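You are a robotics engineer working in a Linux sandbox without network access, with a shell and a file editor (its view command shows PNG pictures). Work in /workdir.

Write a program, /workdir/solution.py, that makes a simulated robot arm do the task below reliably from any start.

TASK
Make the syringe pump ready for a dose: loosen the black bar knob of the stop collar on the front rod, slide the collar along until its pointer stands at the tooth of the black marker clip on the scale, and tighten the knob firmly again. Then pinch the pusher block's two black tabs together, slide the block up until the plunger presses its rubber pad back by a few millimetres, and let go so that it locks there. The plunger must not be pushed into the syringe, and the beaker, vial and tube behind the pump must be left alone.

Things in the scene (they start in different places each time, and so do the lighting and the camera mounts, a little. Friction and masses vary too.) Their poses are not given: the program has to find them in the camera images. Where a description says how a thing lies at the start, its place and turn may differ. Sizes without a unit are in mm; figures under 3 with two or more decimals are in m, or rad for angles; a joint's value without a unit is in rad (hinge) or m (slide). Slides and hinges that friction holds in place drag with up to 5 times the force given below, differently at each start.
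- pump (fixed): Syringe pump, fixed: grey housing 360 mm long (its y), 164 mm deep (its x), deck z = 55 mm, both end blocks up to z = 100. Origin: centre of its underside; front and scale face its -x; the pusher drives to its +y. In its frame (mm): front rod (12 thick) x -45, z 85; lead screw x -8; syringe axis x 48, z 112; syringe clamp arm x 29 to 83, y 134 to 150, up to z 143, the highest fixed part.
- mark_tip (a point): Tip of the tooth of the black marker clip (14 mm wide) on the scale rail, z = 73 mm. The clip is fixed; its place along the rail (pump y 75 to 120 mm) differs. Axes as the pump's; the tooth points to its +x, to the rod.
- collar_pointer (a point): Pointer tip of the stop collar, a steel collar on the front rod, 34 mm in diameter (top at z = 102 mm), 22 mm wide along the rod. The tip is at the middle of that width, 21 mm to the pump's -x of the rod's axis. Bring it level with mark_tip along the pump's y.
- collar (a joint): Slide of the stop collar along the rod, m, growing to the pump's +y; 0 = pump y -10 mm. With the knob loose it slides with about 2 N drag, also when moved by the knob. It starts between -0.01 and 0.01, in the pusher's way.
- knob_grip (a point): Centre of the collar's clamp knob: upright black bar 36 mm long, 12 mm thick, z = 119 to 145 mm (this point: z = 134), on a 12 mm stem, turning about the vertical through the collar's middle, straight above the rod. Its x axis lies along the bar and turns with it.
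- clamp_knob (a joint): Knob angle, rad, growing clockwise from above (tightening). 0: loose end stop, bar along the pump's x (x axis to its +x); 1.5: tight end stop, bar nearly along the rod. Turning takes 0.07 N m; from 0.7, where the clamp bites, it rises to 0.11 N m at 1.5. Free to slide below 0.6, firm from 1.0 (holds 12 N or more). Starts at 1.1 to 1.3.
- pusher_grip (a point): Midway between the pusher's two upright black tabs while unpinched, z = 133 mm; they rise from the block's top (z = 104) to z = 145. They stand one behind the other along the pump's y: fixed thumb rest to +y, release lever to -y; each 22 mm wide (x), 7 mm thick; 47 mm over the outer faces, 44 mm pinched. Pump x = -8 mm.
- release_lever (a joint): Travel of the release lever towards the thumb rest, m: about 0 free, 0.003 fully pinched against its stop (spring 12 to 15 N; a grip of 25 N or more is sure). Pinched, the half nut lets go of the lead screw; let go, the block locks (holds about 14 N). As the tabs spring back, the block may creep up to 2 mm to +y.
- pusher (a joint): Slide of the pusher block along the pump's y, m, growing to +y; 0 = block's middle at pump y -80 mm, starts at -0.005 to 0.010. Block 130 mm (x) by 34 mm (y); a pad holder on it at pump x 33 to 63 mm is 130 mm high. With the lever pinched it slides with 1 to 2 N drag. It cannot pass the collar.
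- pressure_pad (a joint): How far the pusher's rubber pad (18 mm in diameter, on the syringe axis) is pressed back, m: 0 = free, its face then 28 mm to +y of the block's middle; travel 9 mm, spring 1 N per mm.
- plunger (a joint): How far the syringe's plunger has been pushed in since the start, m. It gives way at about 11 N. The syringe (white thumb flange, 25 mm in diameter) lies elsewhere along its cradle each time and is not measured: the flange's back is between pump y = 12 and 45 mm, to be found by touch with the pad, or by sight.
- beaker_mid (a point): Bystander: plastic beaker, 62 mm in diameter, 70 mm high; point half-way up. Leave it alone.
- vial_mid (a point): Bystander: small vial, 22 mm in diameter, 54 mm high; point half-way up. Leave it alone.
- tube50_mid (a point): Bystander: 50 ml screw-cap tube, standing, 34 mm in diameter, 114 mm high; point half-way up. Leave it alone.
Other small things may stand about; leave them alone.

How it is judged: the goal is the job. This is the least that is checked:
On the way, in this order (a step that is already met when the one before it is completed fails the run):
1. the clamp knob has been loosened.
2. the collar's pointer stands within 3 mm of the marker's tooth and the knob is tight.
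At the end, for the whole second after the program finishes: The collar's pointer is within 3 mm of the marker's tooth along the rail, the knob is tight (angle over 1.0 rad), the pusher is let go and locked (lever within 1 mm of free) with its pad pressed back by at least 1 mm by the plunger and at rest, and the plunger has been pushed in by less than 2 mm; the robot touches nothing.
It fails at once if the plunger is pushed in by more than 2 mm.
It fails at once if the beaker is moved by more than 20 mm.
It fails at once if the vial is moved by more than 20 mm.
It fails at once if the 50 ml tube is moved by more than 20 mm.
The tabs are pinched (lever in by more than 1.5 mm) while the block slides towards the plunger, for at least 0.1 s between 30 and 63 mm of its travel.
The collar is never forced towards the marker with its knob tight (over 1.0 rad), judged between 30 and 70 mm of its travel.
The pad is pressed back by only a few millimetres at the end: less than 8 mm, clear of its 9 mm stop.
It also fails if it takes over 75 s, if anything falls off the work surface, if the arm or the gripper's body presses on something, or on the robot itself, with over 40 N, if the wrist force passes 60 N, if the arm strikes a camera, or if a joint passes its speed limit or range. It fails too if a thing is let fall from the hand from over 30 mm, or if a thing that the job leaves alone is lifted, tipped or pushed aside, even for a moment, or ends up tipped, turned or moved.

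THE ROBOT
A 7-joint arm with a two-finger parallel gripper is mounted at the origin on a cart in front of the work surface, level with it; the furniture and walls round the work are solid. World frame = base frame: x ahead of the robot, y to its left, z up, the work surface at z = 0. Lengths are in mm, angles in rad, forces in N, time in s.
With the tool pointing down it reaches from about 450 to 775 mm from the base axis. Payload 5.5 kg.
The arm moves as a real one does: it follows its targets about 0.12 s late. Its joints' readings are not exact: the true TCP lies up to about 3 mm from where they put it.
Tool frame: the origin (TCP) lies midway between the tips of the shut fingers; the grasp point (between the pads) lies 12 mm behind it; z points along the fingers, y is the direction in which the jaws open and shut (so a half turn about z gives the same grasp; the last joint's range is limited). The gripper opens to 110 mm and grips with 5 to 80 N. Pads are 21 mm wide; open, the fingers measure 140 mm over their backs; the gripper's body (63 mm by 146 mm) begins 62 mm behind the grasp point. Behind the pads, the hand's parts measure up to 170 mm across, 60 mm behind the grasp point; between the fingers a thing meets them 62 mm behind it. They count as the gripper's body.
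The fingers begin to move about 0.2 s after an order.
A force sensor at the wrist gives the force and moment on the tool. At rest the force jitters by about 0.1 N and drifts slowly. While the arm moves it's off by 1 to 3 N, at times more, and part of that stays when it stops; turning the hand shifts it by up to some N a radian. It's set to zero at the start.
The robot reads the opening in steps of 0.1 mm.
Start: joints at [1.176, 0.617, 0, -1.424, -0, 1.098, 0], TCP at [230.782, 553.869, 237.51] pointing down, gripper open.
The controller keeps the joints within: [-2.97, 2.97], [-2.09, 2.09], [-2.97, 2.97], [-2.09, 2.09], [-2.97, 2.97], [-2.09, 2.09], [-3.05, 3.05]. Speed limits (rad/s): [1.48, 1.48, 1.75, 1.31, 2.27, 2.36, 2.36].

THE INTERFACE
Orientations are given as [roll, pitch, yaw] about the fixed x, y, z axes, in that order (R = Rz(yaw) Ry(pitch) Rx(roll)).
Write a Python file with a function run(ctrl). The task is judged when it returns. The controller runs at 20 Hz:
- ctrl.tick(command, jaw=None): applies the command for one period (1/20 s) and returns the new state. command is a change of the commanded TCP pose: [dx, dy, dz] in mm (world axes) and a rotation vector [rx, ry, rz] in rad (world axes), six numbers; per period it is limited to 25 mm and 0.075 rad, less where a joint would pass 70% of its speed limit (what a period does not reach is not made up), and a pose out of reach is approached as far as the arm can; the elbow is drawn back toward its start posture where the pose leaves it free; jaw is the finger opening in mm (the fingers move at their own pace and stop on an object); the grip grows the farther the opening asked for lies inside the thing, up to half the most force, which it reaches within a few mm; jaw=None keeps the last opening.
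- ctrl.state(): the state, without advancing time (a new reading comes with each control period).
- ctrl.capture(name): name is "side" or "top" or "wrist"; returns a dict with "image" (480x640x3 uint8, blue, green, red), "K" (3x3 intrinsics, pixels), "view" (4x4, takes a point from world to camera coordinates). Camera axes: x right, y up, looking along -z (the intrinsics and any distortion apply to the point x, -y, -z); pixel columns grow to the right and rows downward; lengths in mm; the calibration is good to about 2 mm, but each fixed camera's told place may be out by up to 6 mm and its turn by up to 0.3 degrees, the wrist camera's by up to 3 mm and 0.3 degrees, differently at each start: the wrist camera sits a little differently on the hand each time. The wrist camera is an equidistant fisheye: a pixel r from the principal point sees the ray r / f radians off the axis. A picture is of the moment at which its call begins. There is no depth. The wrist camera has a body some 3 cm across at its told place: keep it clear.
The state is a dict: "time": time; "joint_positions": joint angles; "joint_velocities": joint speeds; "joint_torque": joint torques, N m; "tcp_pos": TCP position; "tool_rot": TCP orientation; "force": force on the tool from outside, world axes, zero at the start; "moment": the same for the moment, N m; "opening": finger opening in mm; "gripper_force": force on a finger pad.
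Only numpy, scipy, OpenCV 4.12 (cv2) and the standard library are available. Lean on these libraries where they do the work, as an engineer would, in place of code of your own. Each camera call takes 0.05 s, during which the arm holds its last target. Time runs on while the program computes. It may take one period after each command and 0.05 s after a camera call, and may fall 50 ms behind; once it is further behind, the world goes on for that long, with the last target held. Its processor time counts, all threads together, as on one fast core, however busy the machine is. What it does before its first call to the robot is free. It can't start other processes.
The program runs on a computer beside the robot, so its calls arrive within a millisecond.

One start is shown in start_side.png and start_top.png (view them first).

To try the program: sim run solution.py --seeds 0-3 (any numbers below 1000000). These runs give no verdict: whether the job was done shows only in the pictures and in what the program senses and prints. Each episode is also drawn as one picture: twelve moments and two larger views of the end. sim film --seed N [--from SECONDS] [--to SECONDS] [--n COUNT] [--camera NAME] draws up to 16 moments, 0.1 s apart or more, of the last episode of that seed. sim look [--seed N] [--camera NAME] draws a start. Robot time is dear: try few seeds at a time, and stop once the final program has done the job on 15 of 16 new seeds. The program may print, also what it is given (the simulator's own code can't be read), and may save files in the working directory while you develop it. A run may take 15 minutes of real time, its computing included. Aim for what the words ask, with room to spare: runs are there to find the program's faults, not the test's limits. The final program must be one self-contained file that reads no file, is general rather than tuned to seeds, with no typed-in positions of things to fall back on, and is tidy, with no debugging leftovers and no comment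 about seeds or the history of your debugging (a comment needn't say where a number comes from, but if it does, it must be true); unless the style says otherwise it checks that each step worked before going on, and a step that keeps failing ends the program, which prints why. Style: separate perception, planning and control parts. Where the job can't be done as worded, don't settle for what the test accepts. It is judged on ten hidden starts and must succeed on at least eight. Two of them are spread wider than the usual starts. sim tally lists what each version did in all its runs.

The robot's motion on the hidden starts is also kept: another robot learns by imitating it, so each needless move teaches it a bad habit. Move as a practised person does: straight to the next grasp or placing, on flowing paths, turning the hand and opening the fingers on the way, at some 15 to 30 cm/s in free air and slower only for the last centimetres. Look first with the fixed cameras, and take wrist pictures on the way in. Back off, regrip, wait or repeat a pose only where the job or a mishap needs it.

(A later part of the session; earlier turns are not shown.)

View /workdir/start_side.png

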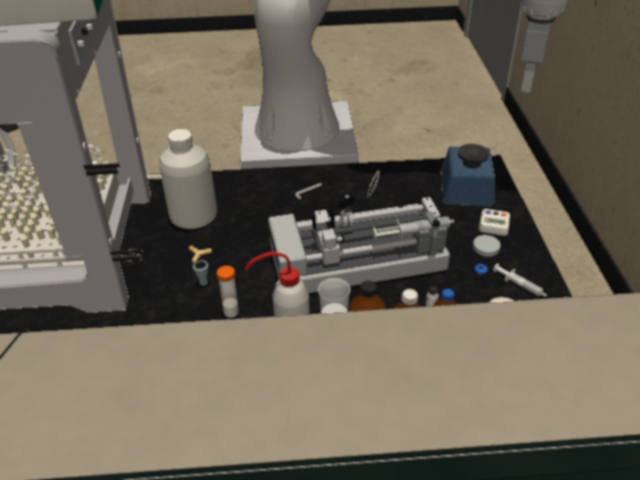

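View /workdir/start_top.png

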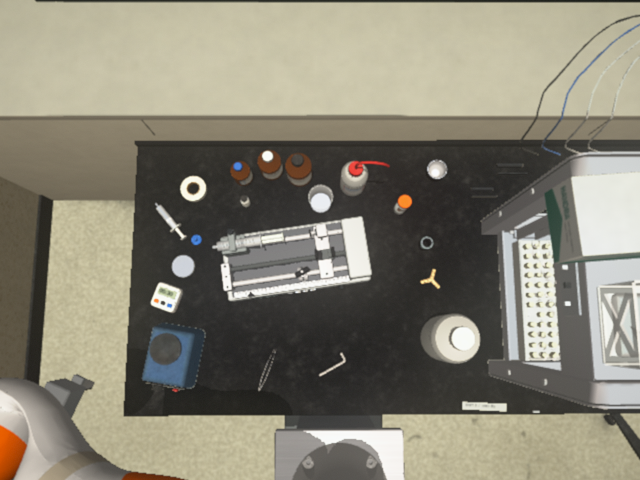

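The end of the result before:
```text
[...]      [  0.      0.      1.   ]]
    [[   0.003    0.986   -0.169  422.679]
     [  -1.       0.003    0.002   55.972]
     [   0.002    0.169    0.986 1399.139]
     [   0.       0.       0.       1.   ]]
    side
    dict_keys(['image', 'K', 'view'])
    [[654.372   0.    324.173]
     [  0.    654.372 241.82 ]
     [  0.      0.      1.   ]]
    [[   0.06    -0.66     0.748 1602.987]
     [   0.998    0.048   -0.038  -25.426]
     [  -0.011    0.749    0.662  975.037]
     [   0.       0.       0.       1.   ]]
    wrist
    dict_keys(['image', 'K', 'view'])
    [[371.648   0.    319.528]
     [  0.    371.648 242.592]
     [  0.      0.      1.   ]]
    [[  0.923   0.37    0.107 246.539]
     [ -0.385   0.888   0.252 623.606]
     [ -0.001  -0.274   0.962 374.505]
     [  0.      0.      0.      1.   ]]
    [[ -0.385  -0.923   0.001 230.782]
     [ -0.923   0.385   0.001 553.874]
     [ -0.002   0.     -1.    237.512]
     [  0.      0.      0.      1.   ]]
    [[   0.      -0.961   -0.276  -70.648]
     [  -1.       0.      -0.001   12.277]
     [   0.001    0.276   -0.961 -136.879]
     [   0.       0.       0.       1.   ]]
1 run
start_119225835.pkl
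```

```bash
cd /workdir; cat > p1.py <<'E'
import numpy as np,pickle,cv2
from scipy.spatial.transform import Rotation as Ro
def back(c,uv,z):
    K=c['K'];T=np.linalg.inv(c['view']);uv=np.asarray(uv,float)
    d=np.c_[(uv[:,0]-K[0,2])/K[0,0],-(uv[:,1]-K[1,2])/K[1,1],-np.ones(len(uv))]@T[:3,:3].T
    return T[:3,3]+d*((z-T[2,3])/d[:,2])[:,None]
def coarse(c):
    g=c['image'].min(2);m=(g>70).astype(np.uint8)
    m=cv2.morphologyEx(m,cv2.MORPH_CLOSE,np.ones((3,3)))
    for k in cv2.findContours(m,cv2.RETR_LIST,cv2.CHAIN_APPROX_NONE)[0]:
        if 6000<cv2.contourArea(k)<14000:
            (x,y),(w,h),a=cv2.minAreaRect(back(c,k[:,0],70)[:,:2].astype(np.float32))
            a=np.radians(a)+(np.pi/2 if w>h else 0);a=(a+np.pi/2)%np.pi-np.pi/2
            print(x,y,w,h,a)
            if 340<max(w,h)<420 and 150<min(w,h)<210: r=x,y,a
    return r
def run(ctrl):
    top=ctrl.capture('top');side=ctrl.capture('side');x,y,a=coarse(top)
    s=ctrl.state();p=s['tcp_pos'].copy();yaw=s['tool_rot'][2]%(2*np.pi)
    R=Ro.from_euler('z',a);out=[]
    for q,t in [((-110,180,220),.3),((-110,100,190),0),((-110,40,180),0),((-80,90,180),-.7),((-60,100,180),-1.2),((-45,40,180),-1.2),((-45,-10,170),-1.2),((-8,-70,175),0),((-8,0,175),0)]:
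        g=R.apply(q)+[x,y,0];gy=np.pi+a+t
        n=int(max(np.linalg.norm(g-p)/8,abs(gy-yaw)/.04,10))
        u=np.linspace(0,1,n+1);u=np.diff(u*u*(3-2*u))
        for d in u: ctrl.tick([*((g-p)*d),0,0,(gy-yaw)*d],45)
        p=g;yaw=gy
        for i in range(6): s=ctrl.tick([0]*6)
        print(s['tcp_pos']-g,s['tool_rot'],s['force'])
        out.append((s,ctrl.capture('wrist')))
    pickle.dump(dict(top=top,side=side,w=out,pose=(x,y,a)),open('d/probe.pkl','wb'))
E
python3 -c "
import p1,pickle,glob
p1.coarse(pickle.load(open(glob.glob('d/start*')[0],'rb'))['top'])" && sim run p1.py --seeds 0 && python3 -c "
import pickle,cv2,numpy as np
d=pickle.load(open('d/probe.pkl','rb'));I=[c['image'] for s,c in d['w']]
cv2.imwrite('m.png',np.vstack([np.hstack(I[i:i+3]) for i in(0,3,6)]))"
```

View /workdir/m.png

```text
590.9798583984375 -23.682052612304688 410.1387023925781 174.38221740722656 -0.2375176170861888
seed 0: ran (12.95 s)
  peaks (forces smoothed over 0.04 s; joint_speed as a share of its limit): {'wrist_N': 2.79, 'joint_speed': 0.51}
  printed:
    590.9798583984375 -23.682052612304688 410.1387023925781 174.38221740722656 -0.2375176170861888
    [-0.01361972  0.01498967 -0.00388146] [ 3.14159009e+00  1.58112068e-03 -3.07906365e+00] [ 6.18056387 -5.63439507 -0.00960604]
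    [0.02430144 0.07469126 0.03496884] [-3.14155710e+00  1.54823405e-03  2.90448013e+00] [ 6.53350037e+00 -7.73353582e+00  1.88931128e-03]
    [0.02499259 0.05346228 0.01540171] [-3.14158333e+00  1.58446773e-03  2.90398012e+00] [ 6.25313911 -7.84543449 -0.22729937]
    [-0.02079627 -0.01842377 -0.01453308] [-3.14157543e+00  1.59710643e-03  2.20457262e+00] [  4.27887168 -12.87442494  -0.22052121]
    [-0.02583471 -0.00185869 -0.01356276] [-3.14157239e+00  1.60156534e-03  1.70471069e+00] [  0.91019589 -14.99447117  -0.09346541]
    [ 0.00254153  0.04842963 -0.00342817] [-3.14158022e+00  1.60805435e-03  1.70397170e+00] [  1.26508572 -14.90955528  -0.20216201]
    [0.01465304 0.03747637 0.00721097] [-3.14157285e+00  1.60349140e-03  1.70400070e+00] [  1.14157059 -15.05881064  -0.21102943]
    [ 0.0052548   0.00920374 -0.00512209] [3.14158074e+00 1.61359249e-03 2.90377174e+00] [ 6.26810597 -7.81652485  0.11872127]
    [-0.01557367 -0.05540298 -0.00438657] [3.14156985e+00 1.59298261e-03 2.90417048e+00] [ 6.33297371 -7.8597355  -0.10336984]
seed 0 drawn, picture: /workdir/pics/film_2_0.png
1 run
```

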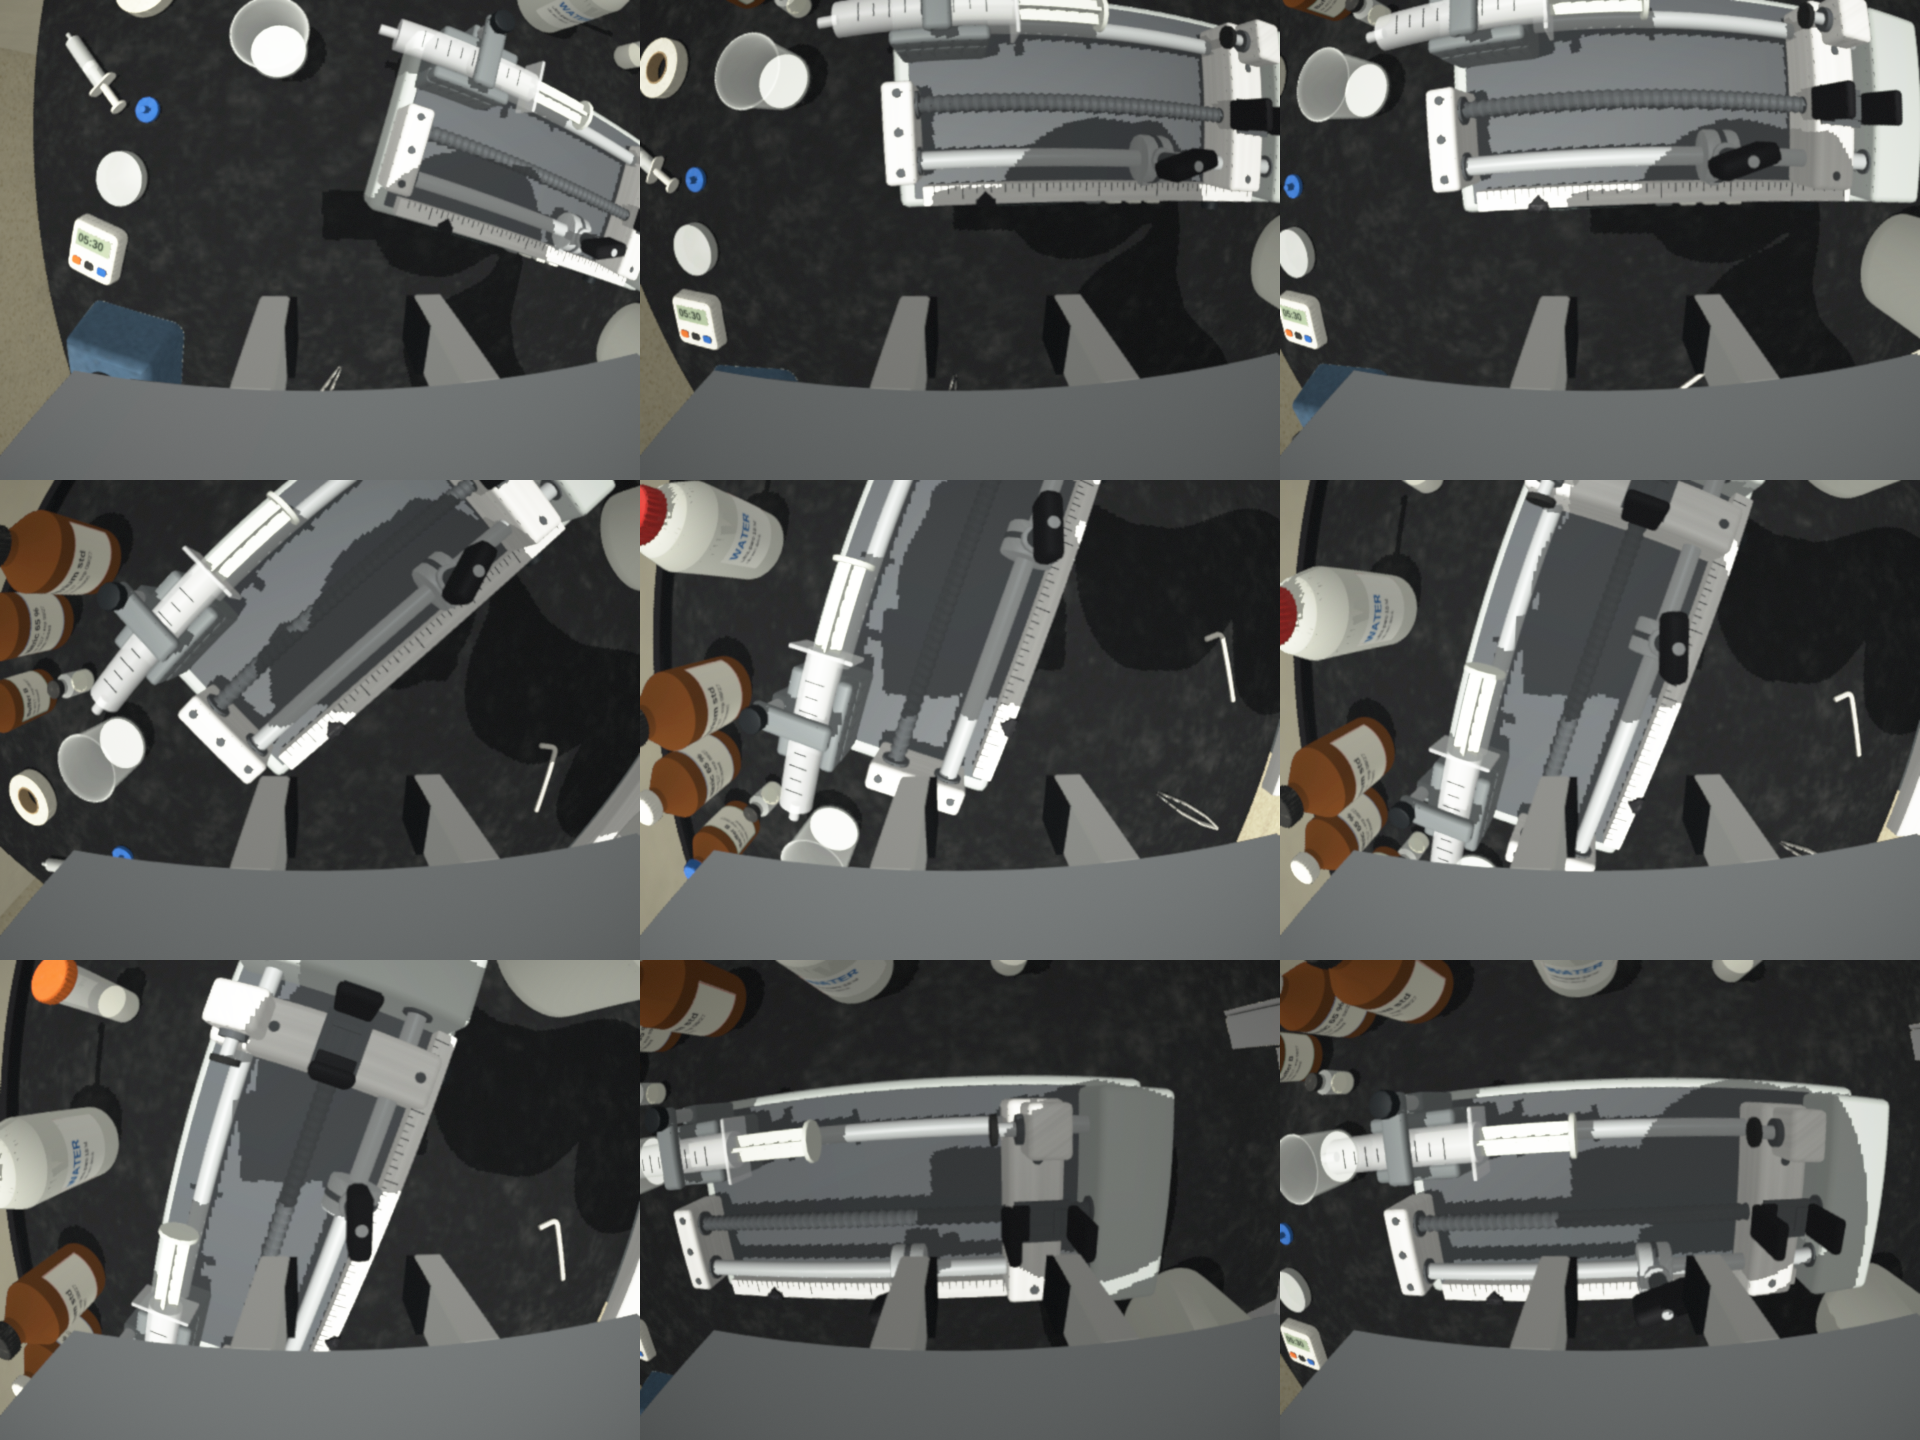

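```bash
cd /workdir; cat > u.py <<'E'
import numpy as np,cv2,pickle
from scipy.spatial.transform import Rotation as Ro
np.set_printoptions(precision=2,suppress=True,linewidth=150)
def proj(c,P,fish=True):
    q=P@c['view'][:3,:3].T+c['view'][:3,3];q=q*[1,-1,-1];K=c['K']
    r=np.hypot(q[...,0],q[...,1])+1e-9
    s=np.arctan2(r,q[...,2])/r if fish else 1/q[...,2]
    return q[...,:2]*s[...,None]*K[0,0]+K[:2,2]
def ray(c,uv):
    K=c['K'];T=np.linalg.inv(c['view']);d=(np.array(uv,float)-K[:2,2])/K[0,0];r=np.linalg.norm(d)
    return T[:3,3],T[:3,:3]@np.array([d[0]/r*np.sin(r),-d[1]/r*np.sin(r),-np.cos(r)])
def rect(c,pose,z,xr,yr,s,fish=True):
    X,Y=np.meshgrid(np.arange(xr[1],xr[0],-s),np.arange(yr[1],yr[0],-s),indexing='ij')
    P=np.stack([X,Y,X*0+z],-1)@Ro.from_euler('z',pose[2]).as_matrix().T+[pose[0],pose[1],0]
    uv=proj(c,P,fish).astype(np.float32)
    return cv2.remap(c['image'],uv[...,0],uv[...,1],cv2.INTER_CUBIC)
E
python3 -c "
from u import *
d=pickle.load(open('d/probe.pkl','rb'));I=[c['image'] for s,c in d['w']]
z=lambda a:cv2.resize(a,None,fx=3,fy=3,interpolation=cv2.INTER_CUBIC)
cv2.imwrite('m.png',np.vstack([z(I[2][:240]),z(I[3][:320])]))
cv2.imwrite('m2.png',np.vstack([z(I[7][100:360]),z(d['top']['image'][180:340])]))
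"
```

View /workdir/m.png

View /workdir/m2.png

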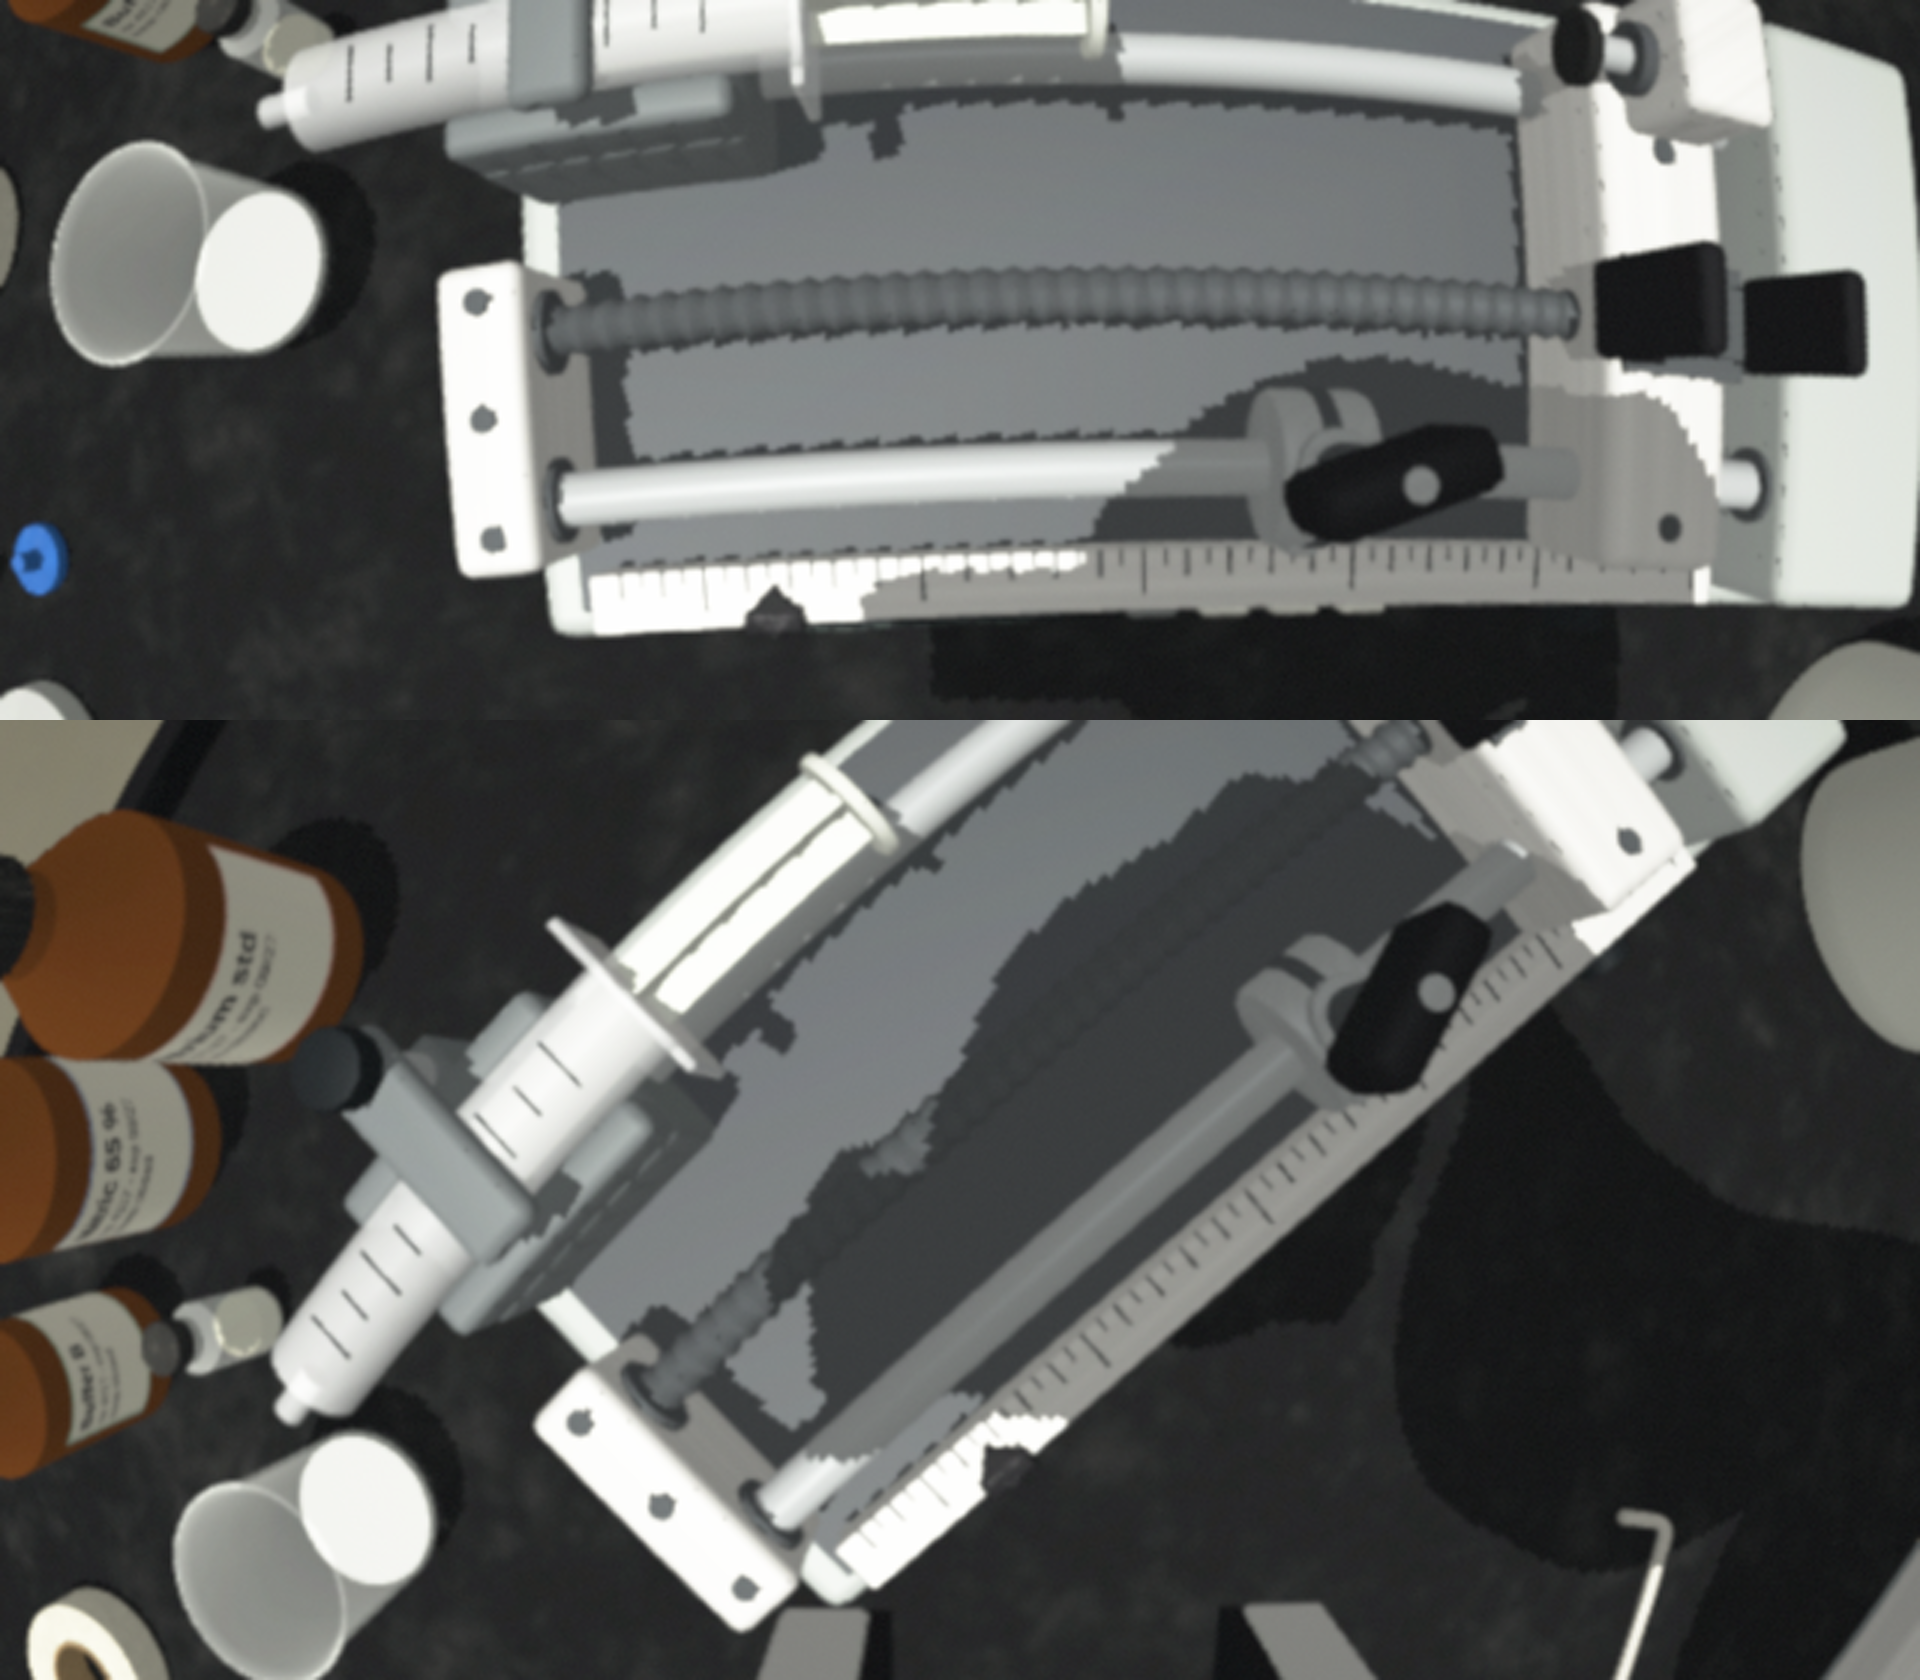

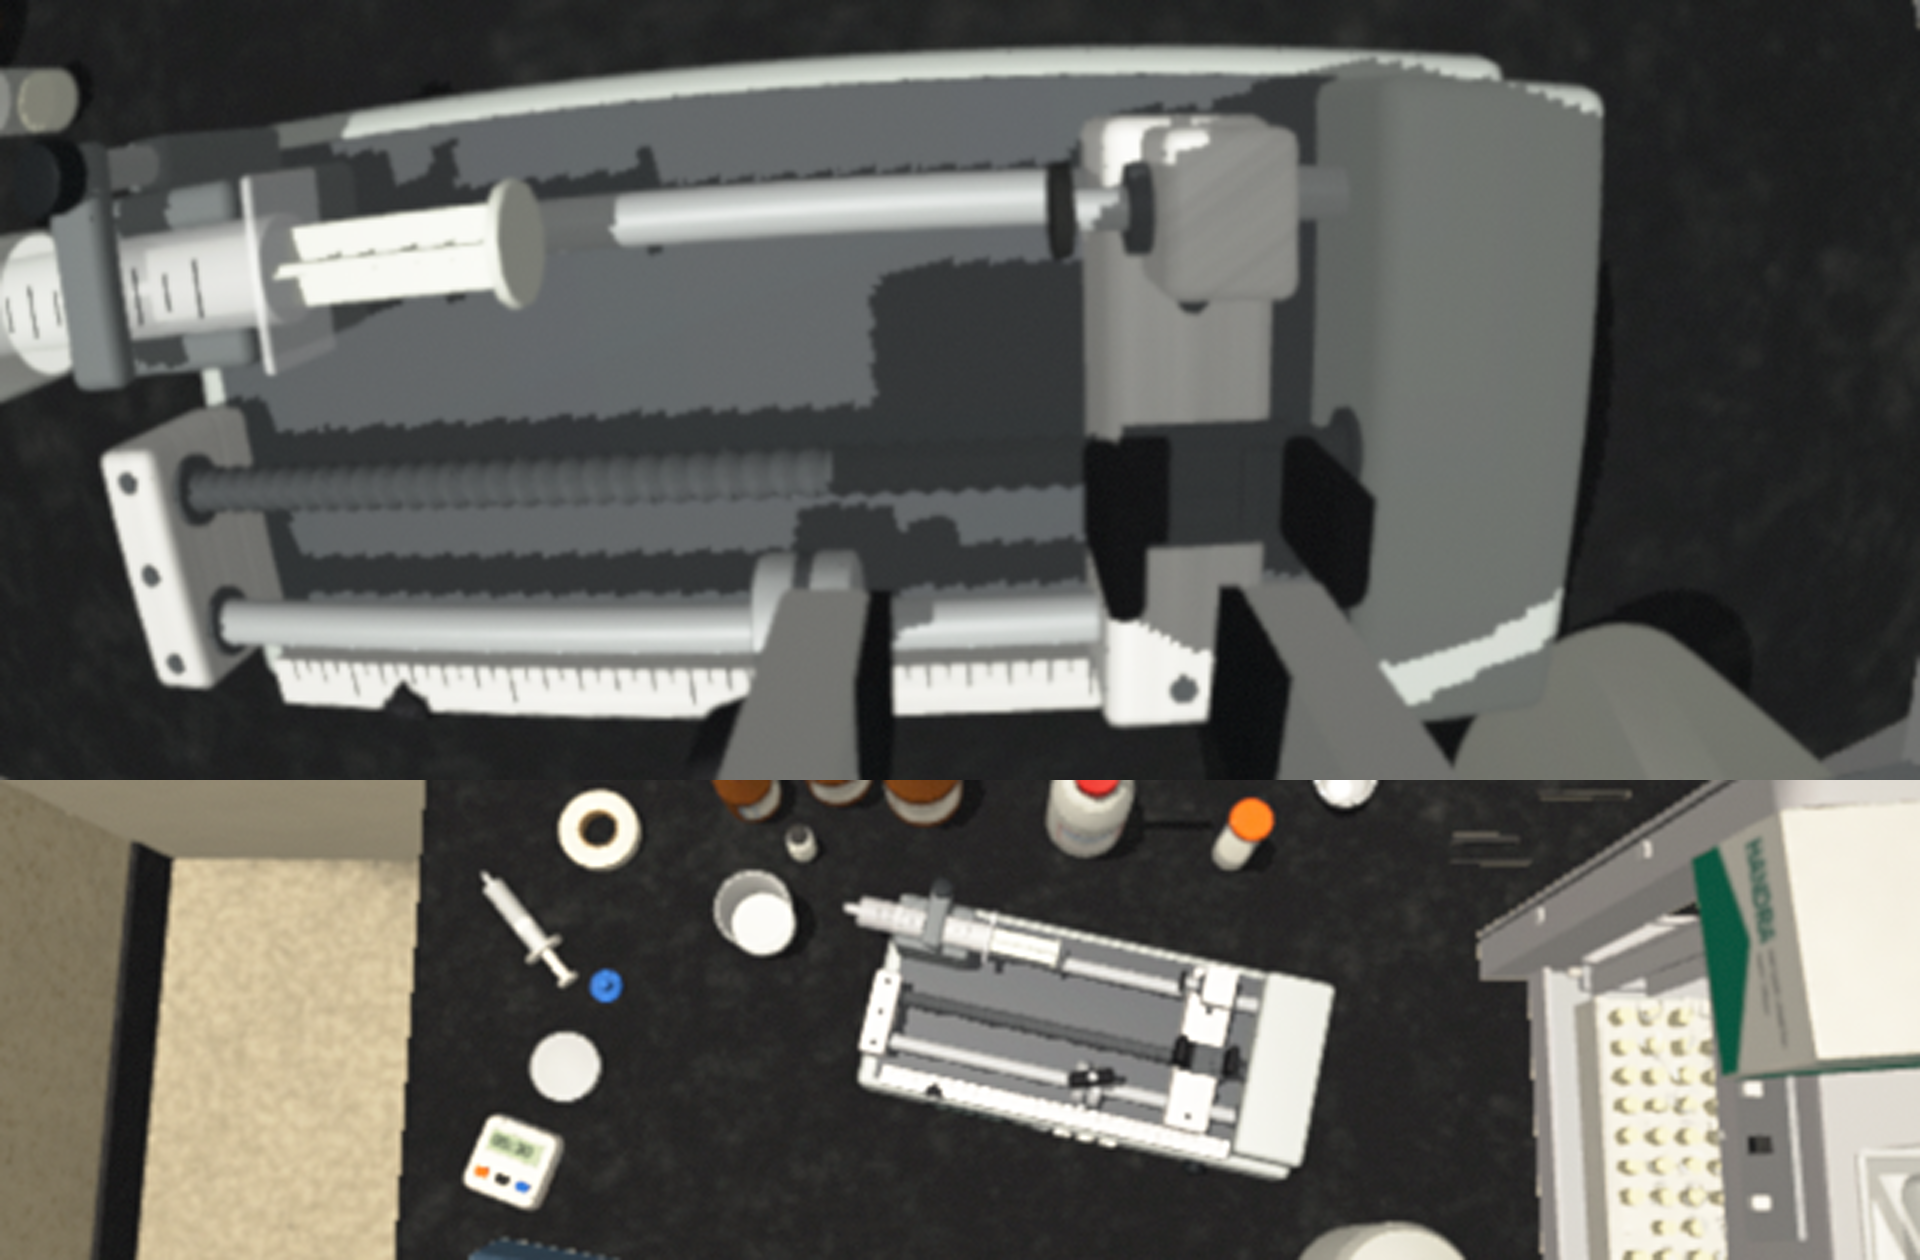

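```bash
cd /workdir; cat > ba.py <<'E'
from u import *
from scipy.optimize import least_squares
d=pickle.load(open('d/probe.pkl','rb'));W=d['w']
obs={0:dict(A=(423,116),B=(412,150),C=(402,184),K=(614,252)),
1:dict(A=(256,93),B=(258,132),C=(262,173),K=(558,167),D=(612,179),E=(609,65)),
2:dict(A=(158,100),B=(161,139),C=(164,180),K=(473,161),D=(556,176),E=(554,50)),
3:dict(A=(193,234),B=(220,262),C=(248,289),K=(478,91),D=(543,40)),
4:dict(A=(237,299),C=(310,321),K=(414,42)),
5:dict(K=(398,169),D=(444,44)),
6:dict(K=(362,271),D=(420,117),E=(274,66)),
7:dict(A=(42,261),B=(50,292),C=(58,321),D=(394,330)),
8:dict(A=(115,261),B=(122,295),C=(130,327),K=(387,355),D=(492,323))}
def refine(im,uv,sg):
    g=cv2.cvtColor(im,cv2.COLOR_BGR2GRAY).astype(np.float32)
    p=cv2.resize(cv2.getRectSubPix(g,(21,21),uv),None,fx=5,fy=5,interpolation=cv2.INTER_CUBIC)*sg
    t=(p[48:57,48:57].mean()+np.median(p[15:90,15:90]))/2
    m=cv2.morphologyEx((p>t).astype(np.uint8),cv2.MORPH_OPEN,cv2.getStructuringElement(2,(19,19)))
    n,l,st,ce=cv2.connectedComponentsWithStats(m);r=(ce[l[52,52]]-52)/5
    return np.array(uv)+(r if np.abs(r).max()<2 else 0)
O=[(i,k,refine(W[i][1]['image'],uv,1 if k=='K' else -1)) for i in obs for k,uv in obs[i].items()]
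names='ABCDEK'
def cam(i,m):
    c=dict(W[i][1]);D=np.eye(4);D[:3,:3]=Ro.from_rotvec(m[3:6]/1000).as_matrix();D[:3,3]=m[:3];c['view']=D@c['view'];c['K']=c['K'].copy();c['K'][0,0]+=m[6];c['K'][:2,2]+=m[7:9];return c
P0=[]
for k in names:
    A=np.zeros((3,3));b=np.zeros(3)
    for i,kk,uv in O:
        if kk==k: o,r=ray(W[i][1],uv);M=np.eye(3)-np.outer(r,r);A+=M;b+=M@o
    P0.append(np.linalg.solve(A,b))
print(np.array(P0))
for sk in(1e-3,3):
  def res(x):
    P=x[9:].reshape(-1,3)
    return np.r_[np.concatenate([proj(cam(i,x),P[names.index(k)])-uv for i,k,uv in O]),.3*x[:9]/[2,2,2,4,4,4,sk,sk,sk]]
  r=least_squares(res,np.r_[np.zeros(9),np.ravel(P0)]);print(r.x[:9],np.sqrt(np.mean(r.fun**2)));P=r.x[9:].reshape(-1,3);print(P)
  v=P[0]-P[2]+P[4]-P[3];a=np.arctan2(v[1],v[0]);Q=Ro.from_euler('z',-a).apply(P-P[5]*[1,1,0])+[-45,-10,0];print(a,Q)
o=P[5]-Ro.from_euler('z',a).apply([-45,-10,0]);pose=(o[0],o[1],a);print(pose)
cv2.imwrite('m.png',np.vstack([rect(cam(i,r.x),pose,z,xr,(-200,200),.25) for i,z,xr in[(1,73,(-100,-50)),(2,73,(-100,-50)),(3,73,(-100,-50)),(4,73,(-100,-50)),(8,73,(-100,-50)),(8,112,(20,80)),(4,145,(-70,-20))]]))
cv2.imwrite('m2.png',np.vstack([rect(d['top'],pose,z,(-120,120),(-240,240),.5,False) for z in(55,100)]))
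E
python3 ba.py
```

View /workdir/m.png

View /workdir/m2.png

```text
[[ 616.49  124.43  101.82]
 [ 592.14  129.9   100.72]
 [ 567.9   134.74  100.86]
 [ 514.75 -112.12  105.64]
 [ 597.69 -128.41  104.84]
 [ 540.44  -34.41  145.44]]
[-1.19 -0.98 -0.29  0.67 -5.96 13.33  0.   -0.   -0.  ] 0.5354049840918983
[[ 618.18  123.51  101.39]
 [ 593.99  129.29  100.49]
 [ 569.62  134.51  100.51]
 [ 512.99 -112.21  104.35]
 [ 595.78 -130.02  103.85]
 [ 539.44  -34.78  144.82]]
-0.21593803546142545 [[ -2.01 161.49 101.39]
 [-26.88 161.95 100.49]
 [-51.79 161.83 100.51]
 [-54.25 -91.29 104.35]
 [ 30.44 -90.95 103.85]
 [-45.   -10.   144.82]]
[-1.24 -2.44 -0.69 -3.84 -4.96 14.06  4.35  0.18 -2.63] 0.46634091187000265
[[ 618.16  123.32   98.46]
 [ 593.98  129.1    97.49]
 [ 569.59  134.37   97.5 ]
 [ 512.46 -112.51  100.83]
 [ 595.51 -130.54  100.01]
 [ 539.29  -35.16  142.11]]
-0.21744958757950192 [[ -2.18 161.77  98.46]
 [-27.03 162.19  97.49]
 [-51.98 162.08  97.5 ]
 [-54.51 -91.31 100.83]
 [ 30.48 -91.   100.01]
 [-45.   -10.   142.11]]
(np.float64(585.3834228931038), np.float64(-35.10788440796068), np.float64(-0.21744958757950192))
```

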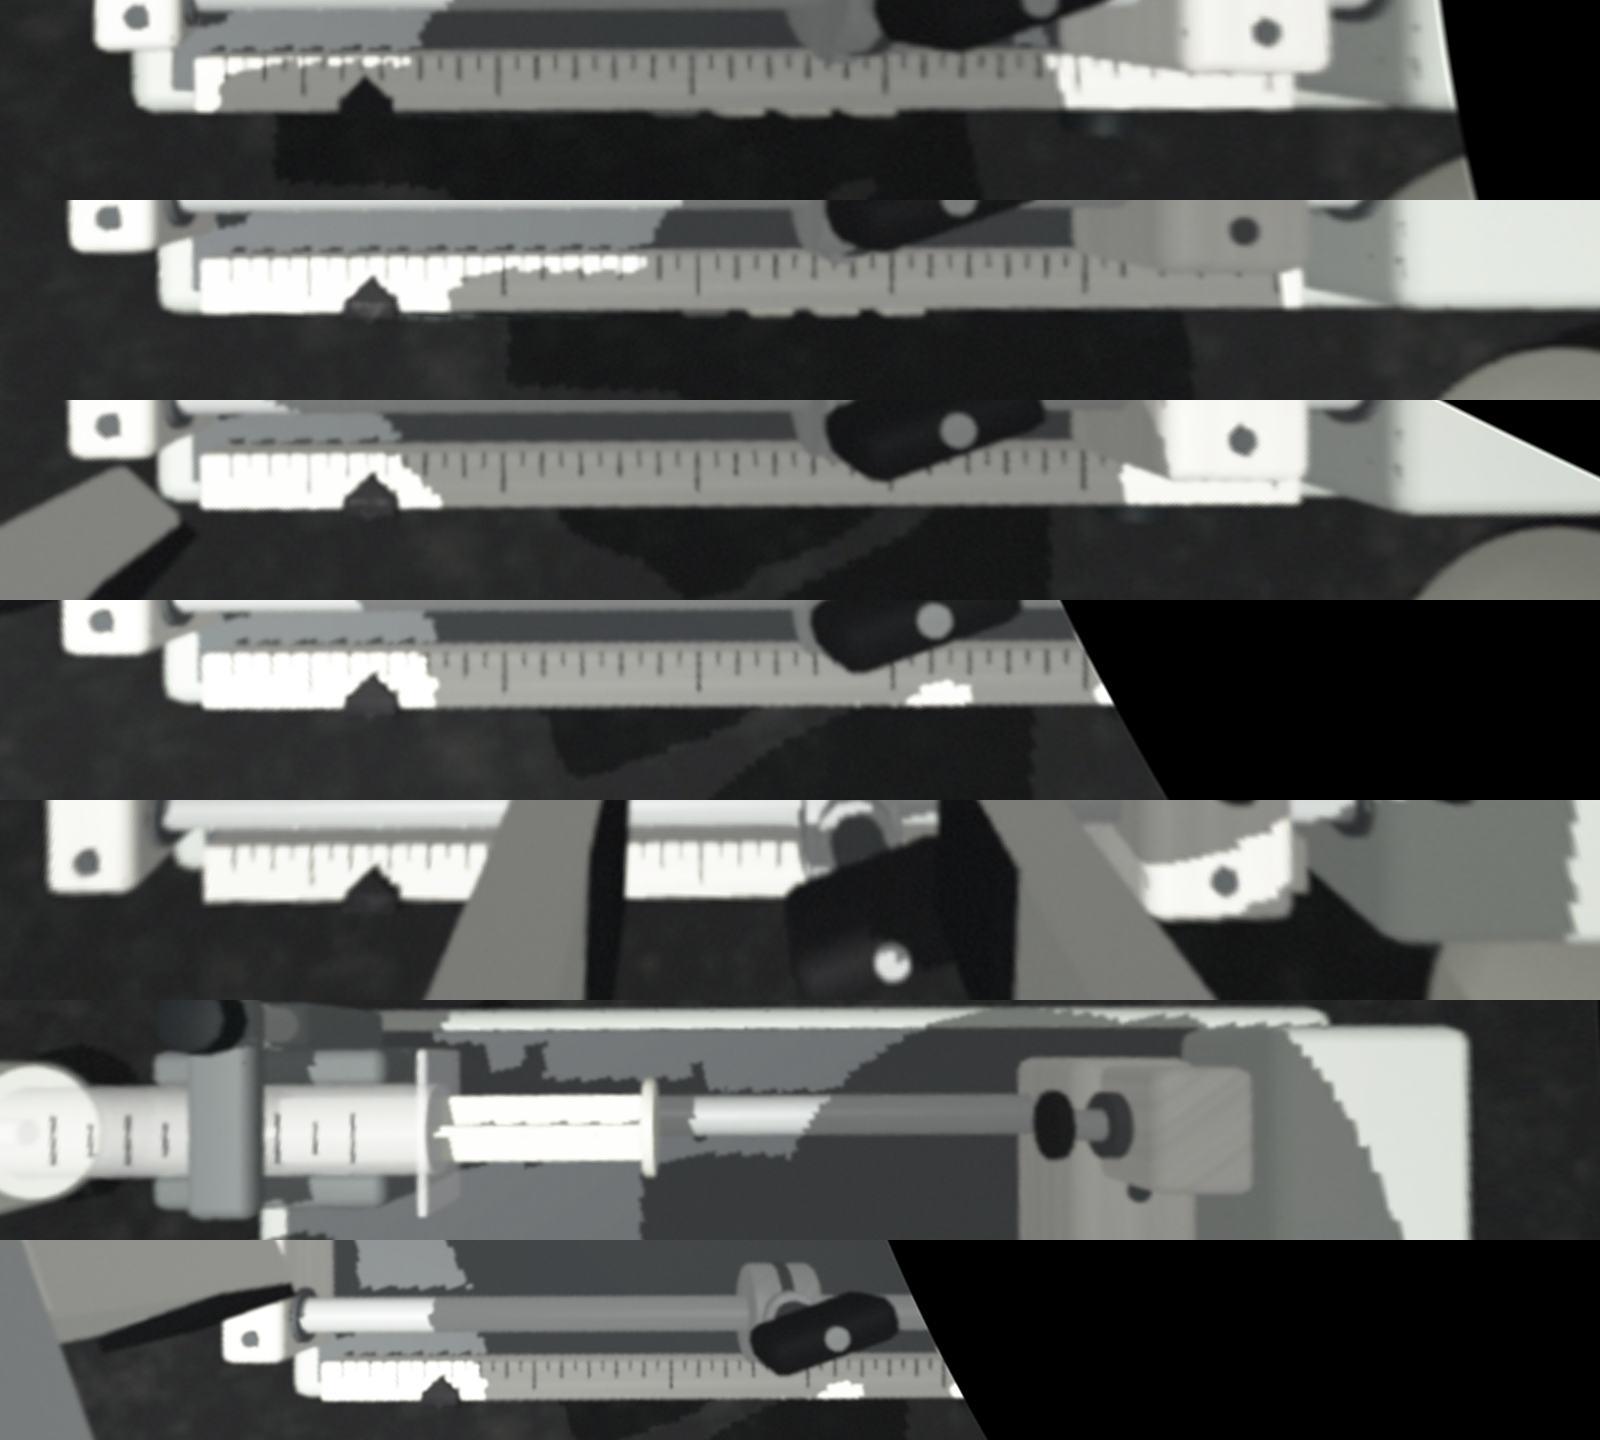

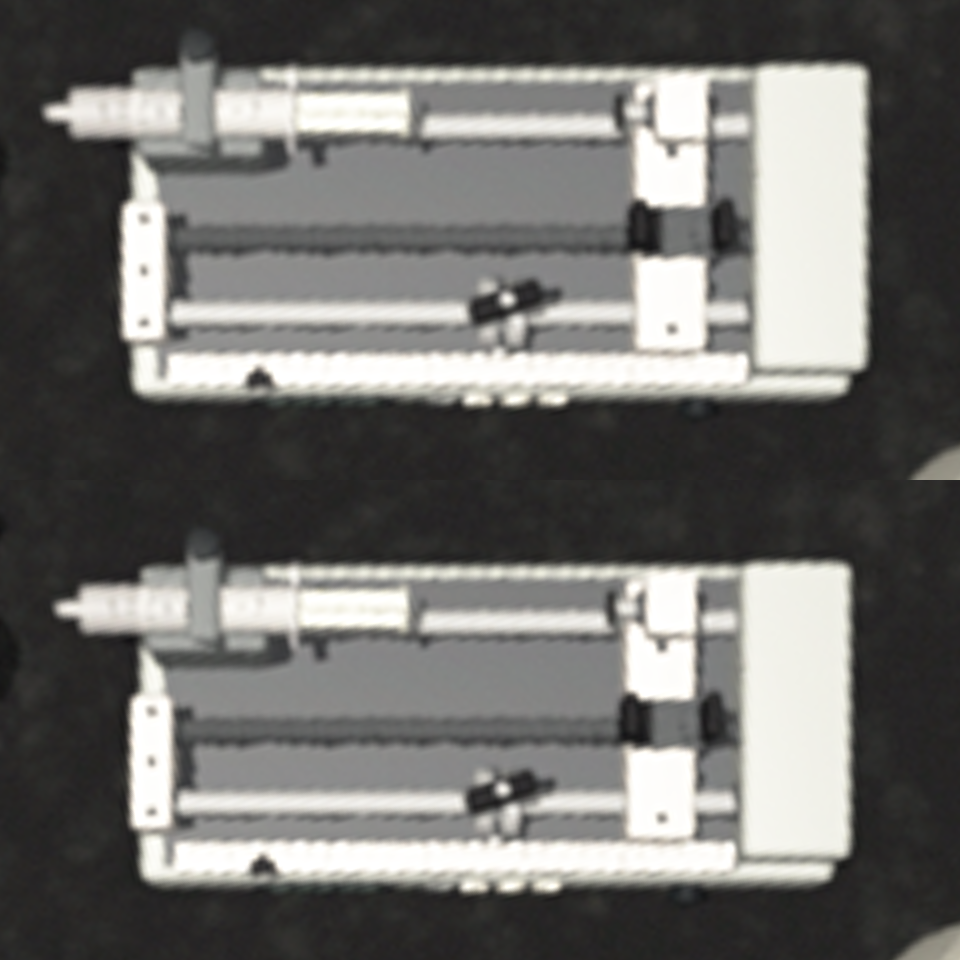

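```bash
cd /workdir; cat > ba2.py <<'E'
exec(open('ba.py').read().split('for sk in')[0])
np.set_printoptions(precision=3)
for s,c in W:
    T=np.eye(4);T[:3,:3]=Ro.from_euler('xyz',s['tool_rot']).as_matrix();T[:3,3]=s['tcp_pos']
    M=np.linalg.inv(T)@np.linalg.inv(c['view']);print(M[:3,3],Ro.from_matrix(M[:3,:3]).as_rotvec(),s['joint_positions'])
np.set_printoptions(precision=2)
for sk in(1e-3,3):
  def res(x):
    P=x[9:27].reshape(-1,3);D=x[27:].reshape(-1,3)
    return np.r_[np.concatenate([proj(cam(i,x),P[names.index(k)]+D[i])-uv for i,k,uv in O]),.2*x[:9]/[2,2,2,4,4,4,sk,sk,sk],.2*D.ravel()]
  r=least_squares(res,np.r_[np.zeros(9),np.ravel(P0),np.zeros(27)]);print(r.x[:9],np.sqrt(np.mean(r.fun[:2*len(O)]**2)));P=r.x[9:27].reshape(-1,3);print(r.x[27:].reshape(-1,3))
  v=P[0]-P[2]+P[4]-P[3];a=np.arctan2(v[1],v[0]);Q=Ro.from_euler('z',-a).apply(P-P[5]*[1,1,0])+[-45,-10,0];print(a,Q)
  for j,(i,k,uv) in enumerate(O): print(i,k,r.fun[2*j:2*j+2],end='; ')
E
python3 ba2.py
```

```text
[[ 616.49  124.43  101.82]
 [ 592.14  129.9   100.72]
 [ 567.9   134.74  100.86]
 [ 514.75 -112.12  105.64]
 [ 597.69 -128.41  104.84]
 [ 540.44  -34.41  145.44]]
[ -70.653   12.272 -136.881] [ 2.071 -2.072 -0.29 ] [ 0.47   0.553 -0.202 -1.594  0.125  1.005  0.168]
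[ -70.65    12.278 -136.884] [ 2.071 -2.072 -0.29 ] [ 0.362  0.523 -0.221 -1.739  0.14   0.893  0.319]
[ -70.649   12.276 -136.88 ] [ 2.071 -2.072 -0.29 ] [ 0.224  0.495 -0.18  -1.814  0.114  0.841  0.227]
[ -70.648   12.279 -136.884] [ 2.071 -2.072 -0.29 ] [ 0.333  0.585 -0.244 -1.671  0.169  0.906  0.961]
[ -70.651   12.28  -136.882] [ 2.071 -2.072 -0.29 ] [ 0.35   0.631 -0.274 -1.597  0.197  0.941  1.447]
[ -70.649   12.278 -136.883] [ 2.071 -2.072 -0.29 ] [ 0.199  0.614 -0.213 -1.616  0.151  0.928  1.371]
[ -70.649   12.277 -136.885] [ 2.071 -2.072 -0.29 ] [ 0.079  0.603 -0.165 -1.661  0.118  0.887  1.306]
[ -70.653   12.274 -136.883] [ 2.071 -2.072 -0.29 ] [-0.235  0.645  0.112 -1.565 -0.084  0.935  0.142]
[ -70.651   12.278 -136.881] [ 2.071 -2.072 -0.29 ] [-0.099  0.663  0.09  -1.531 -0.068  0.949  0.249]
[-0.08 -1.   -0.29  2.58 -2.4   6.18  0.    0.   -0.  ] 0.3998820506073738
[[ 0.99 -0.21  0.04]
 [ 0.33  0.14  0.74]
 [-0.69  0.46 -0.48]
 [ 0.38  0.3  -0.17]
 [ 0.81 -0.13  0.09]
 [-0.09 -0.17 -0.83]
 [-0.65  0.1  -0.83]
 [-0.8  -0.31  0.92]
 [-0.28 -0.18  0.51]]
-0.21030742173726044 [[ -2.6  161.53 101.01]
 [-27.46 161.94 100.08]
 [-52.42 161.81 100.15]
 [-54.07 -91.34 104.68]
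 [ 30.94 -91.07 103.53]
 [-45.   -10.   145.02]]
0 A [-0.87  0.27]; 0 B [ 0.38 -0.02]; 0 C [ 0.32 -0.05]; 0 K [ 0.23 -0.14]; 1 A [ 0.36 -0.96]; 1 B [-0.4  -0.32]; 1 C [-0.37 -0.39]; 1 K [ 1.05 -0.1 ]; 1 D [-1.14  0.88]; 1 E [-0.36  1.38]; 2 A [ 0.2 -0.1]; 2 B [0.12 0.35]; 2 C [0.14 0.14]; 2 K [-0.54  0.5 ]; 2 D [ 0.3  -0.29]; 2 E [ 0.23 -0.91]; 3 A [ 0.19 -0.08]; 3 B [0.16 0.28]; 3 C [0.05 0.14]; 3 K [-0.28  0.22]; 3 D [ 0.06 -0.7 ]; 4 A [ 0.08 -0.05]; 4 C [0.39 0.24]; 4 K [-0.32 -0.12]; 5 K [0.19 0.12]; 5 D [-0.24 -0.14]; 6 K [ 0.28 -0.06]; 6 D [-0.11  0.14]; 6 E [-0.25 -0.06]; 7 A [-0.22  0.16]; 7 B [ 0.12 -0.24]; 7 C [ 0.16 -0.25]; 7 D [-0.01  0.24]; 8 A [-0.14  0.47]; 8 B [ 0.02 -0.07]; 8 C [ 0.04 -0.03]; 8 K [-0.12 -0.5 ]; 8 D [0.24 0.23]; [-0.5  -1.35 -0.38 -3.02 -2.01  6.46  4.38  0.49 -1.28] 0.37754215598253094
[[ 0.96 -0.13 -1.29]
 [ 0.37  0.36  0.61]
 [-0.62  0.47 -0.18]
 [ 0.32  0.35 -0.  ]
 [ 0.68 -0.08  0.22]
 [-0.   -0.12 -0.09]
 [-0.45 -0.03  0.31]
 [-1.02 -0.58  0.2 ]
 [-0.24 -0.23  0.22]]
-0.2107078509406573 [[ -2.48 161.41  98.55]
 [-27.29 161.82  97.51]
 [-52.24 161.7   97.44]
 [-54.22 -91.11 101.32]
 [ 30.65 -90.82 100.16]
 [-45.   -10.   142.43]]
0 A [-0.94  0.51]; 0 B [0.32 0.09]; 0 C [ 0.24 -0.08]; 0 K [ 0.56 -0.44]; 1 A [ 0.38 -0.8 ]; 1 B [-0.37 -0.21]; 1 C [-0.34 -0.33]; 1 K [ 0.92 -0.08]; 1 D [-1.    0.72]; 1 E [-0.3  1.1]; 2 A [ 0.17 -0.32]; 2 B [0.12 0.18]; 2 C [0.16 0.02]; 2 K [-0.58  0.82]; 2 D [ 0.29 -0.21]; 2 E [ 0.19 -0.87]; 3 A [ 0.14 -0.13]; 3 B [0.13 0.23]; 3 C [0.07 0.11]; 3 K [-0.28  0.33]; 3 D [ 0.12 -0.7 ]; 4 A [-0.02 -0.05]; 4 C [0.42 0.18]; 4 K [-0.27 -0.08]; 5 K [0.14 0.06]; 5 D [-0.17 -0.07]; 6 K [ 0.15 -0.03]; 6 D [-0.1   0.07]; 6 E [-0.09 -0.03]; 7 A [-0.21  0.17]; 7 B [ 0.1  -0.21]; 7 C [ 0.12 -0.18]; 7 D [0.   0.14]; 8 A [-0.13  0.47]; 8 B [-0.01 -0.07]; 8 C [-0.03  0.01]; 8 K [ 0.05 -0.54]; 8 D [0.07 0.24];
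```

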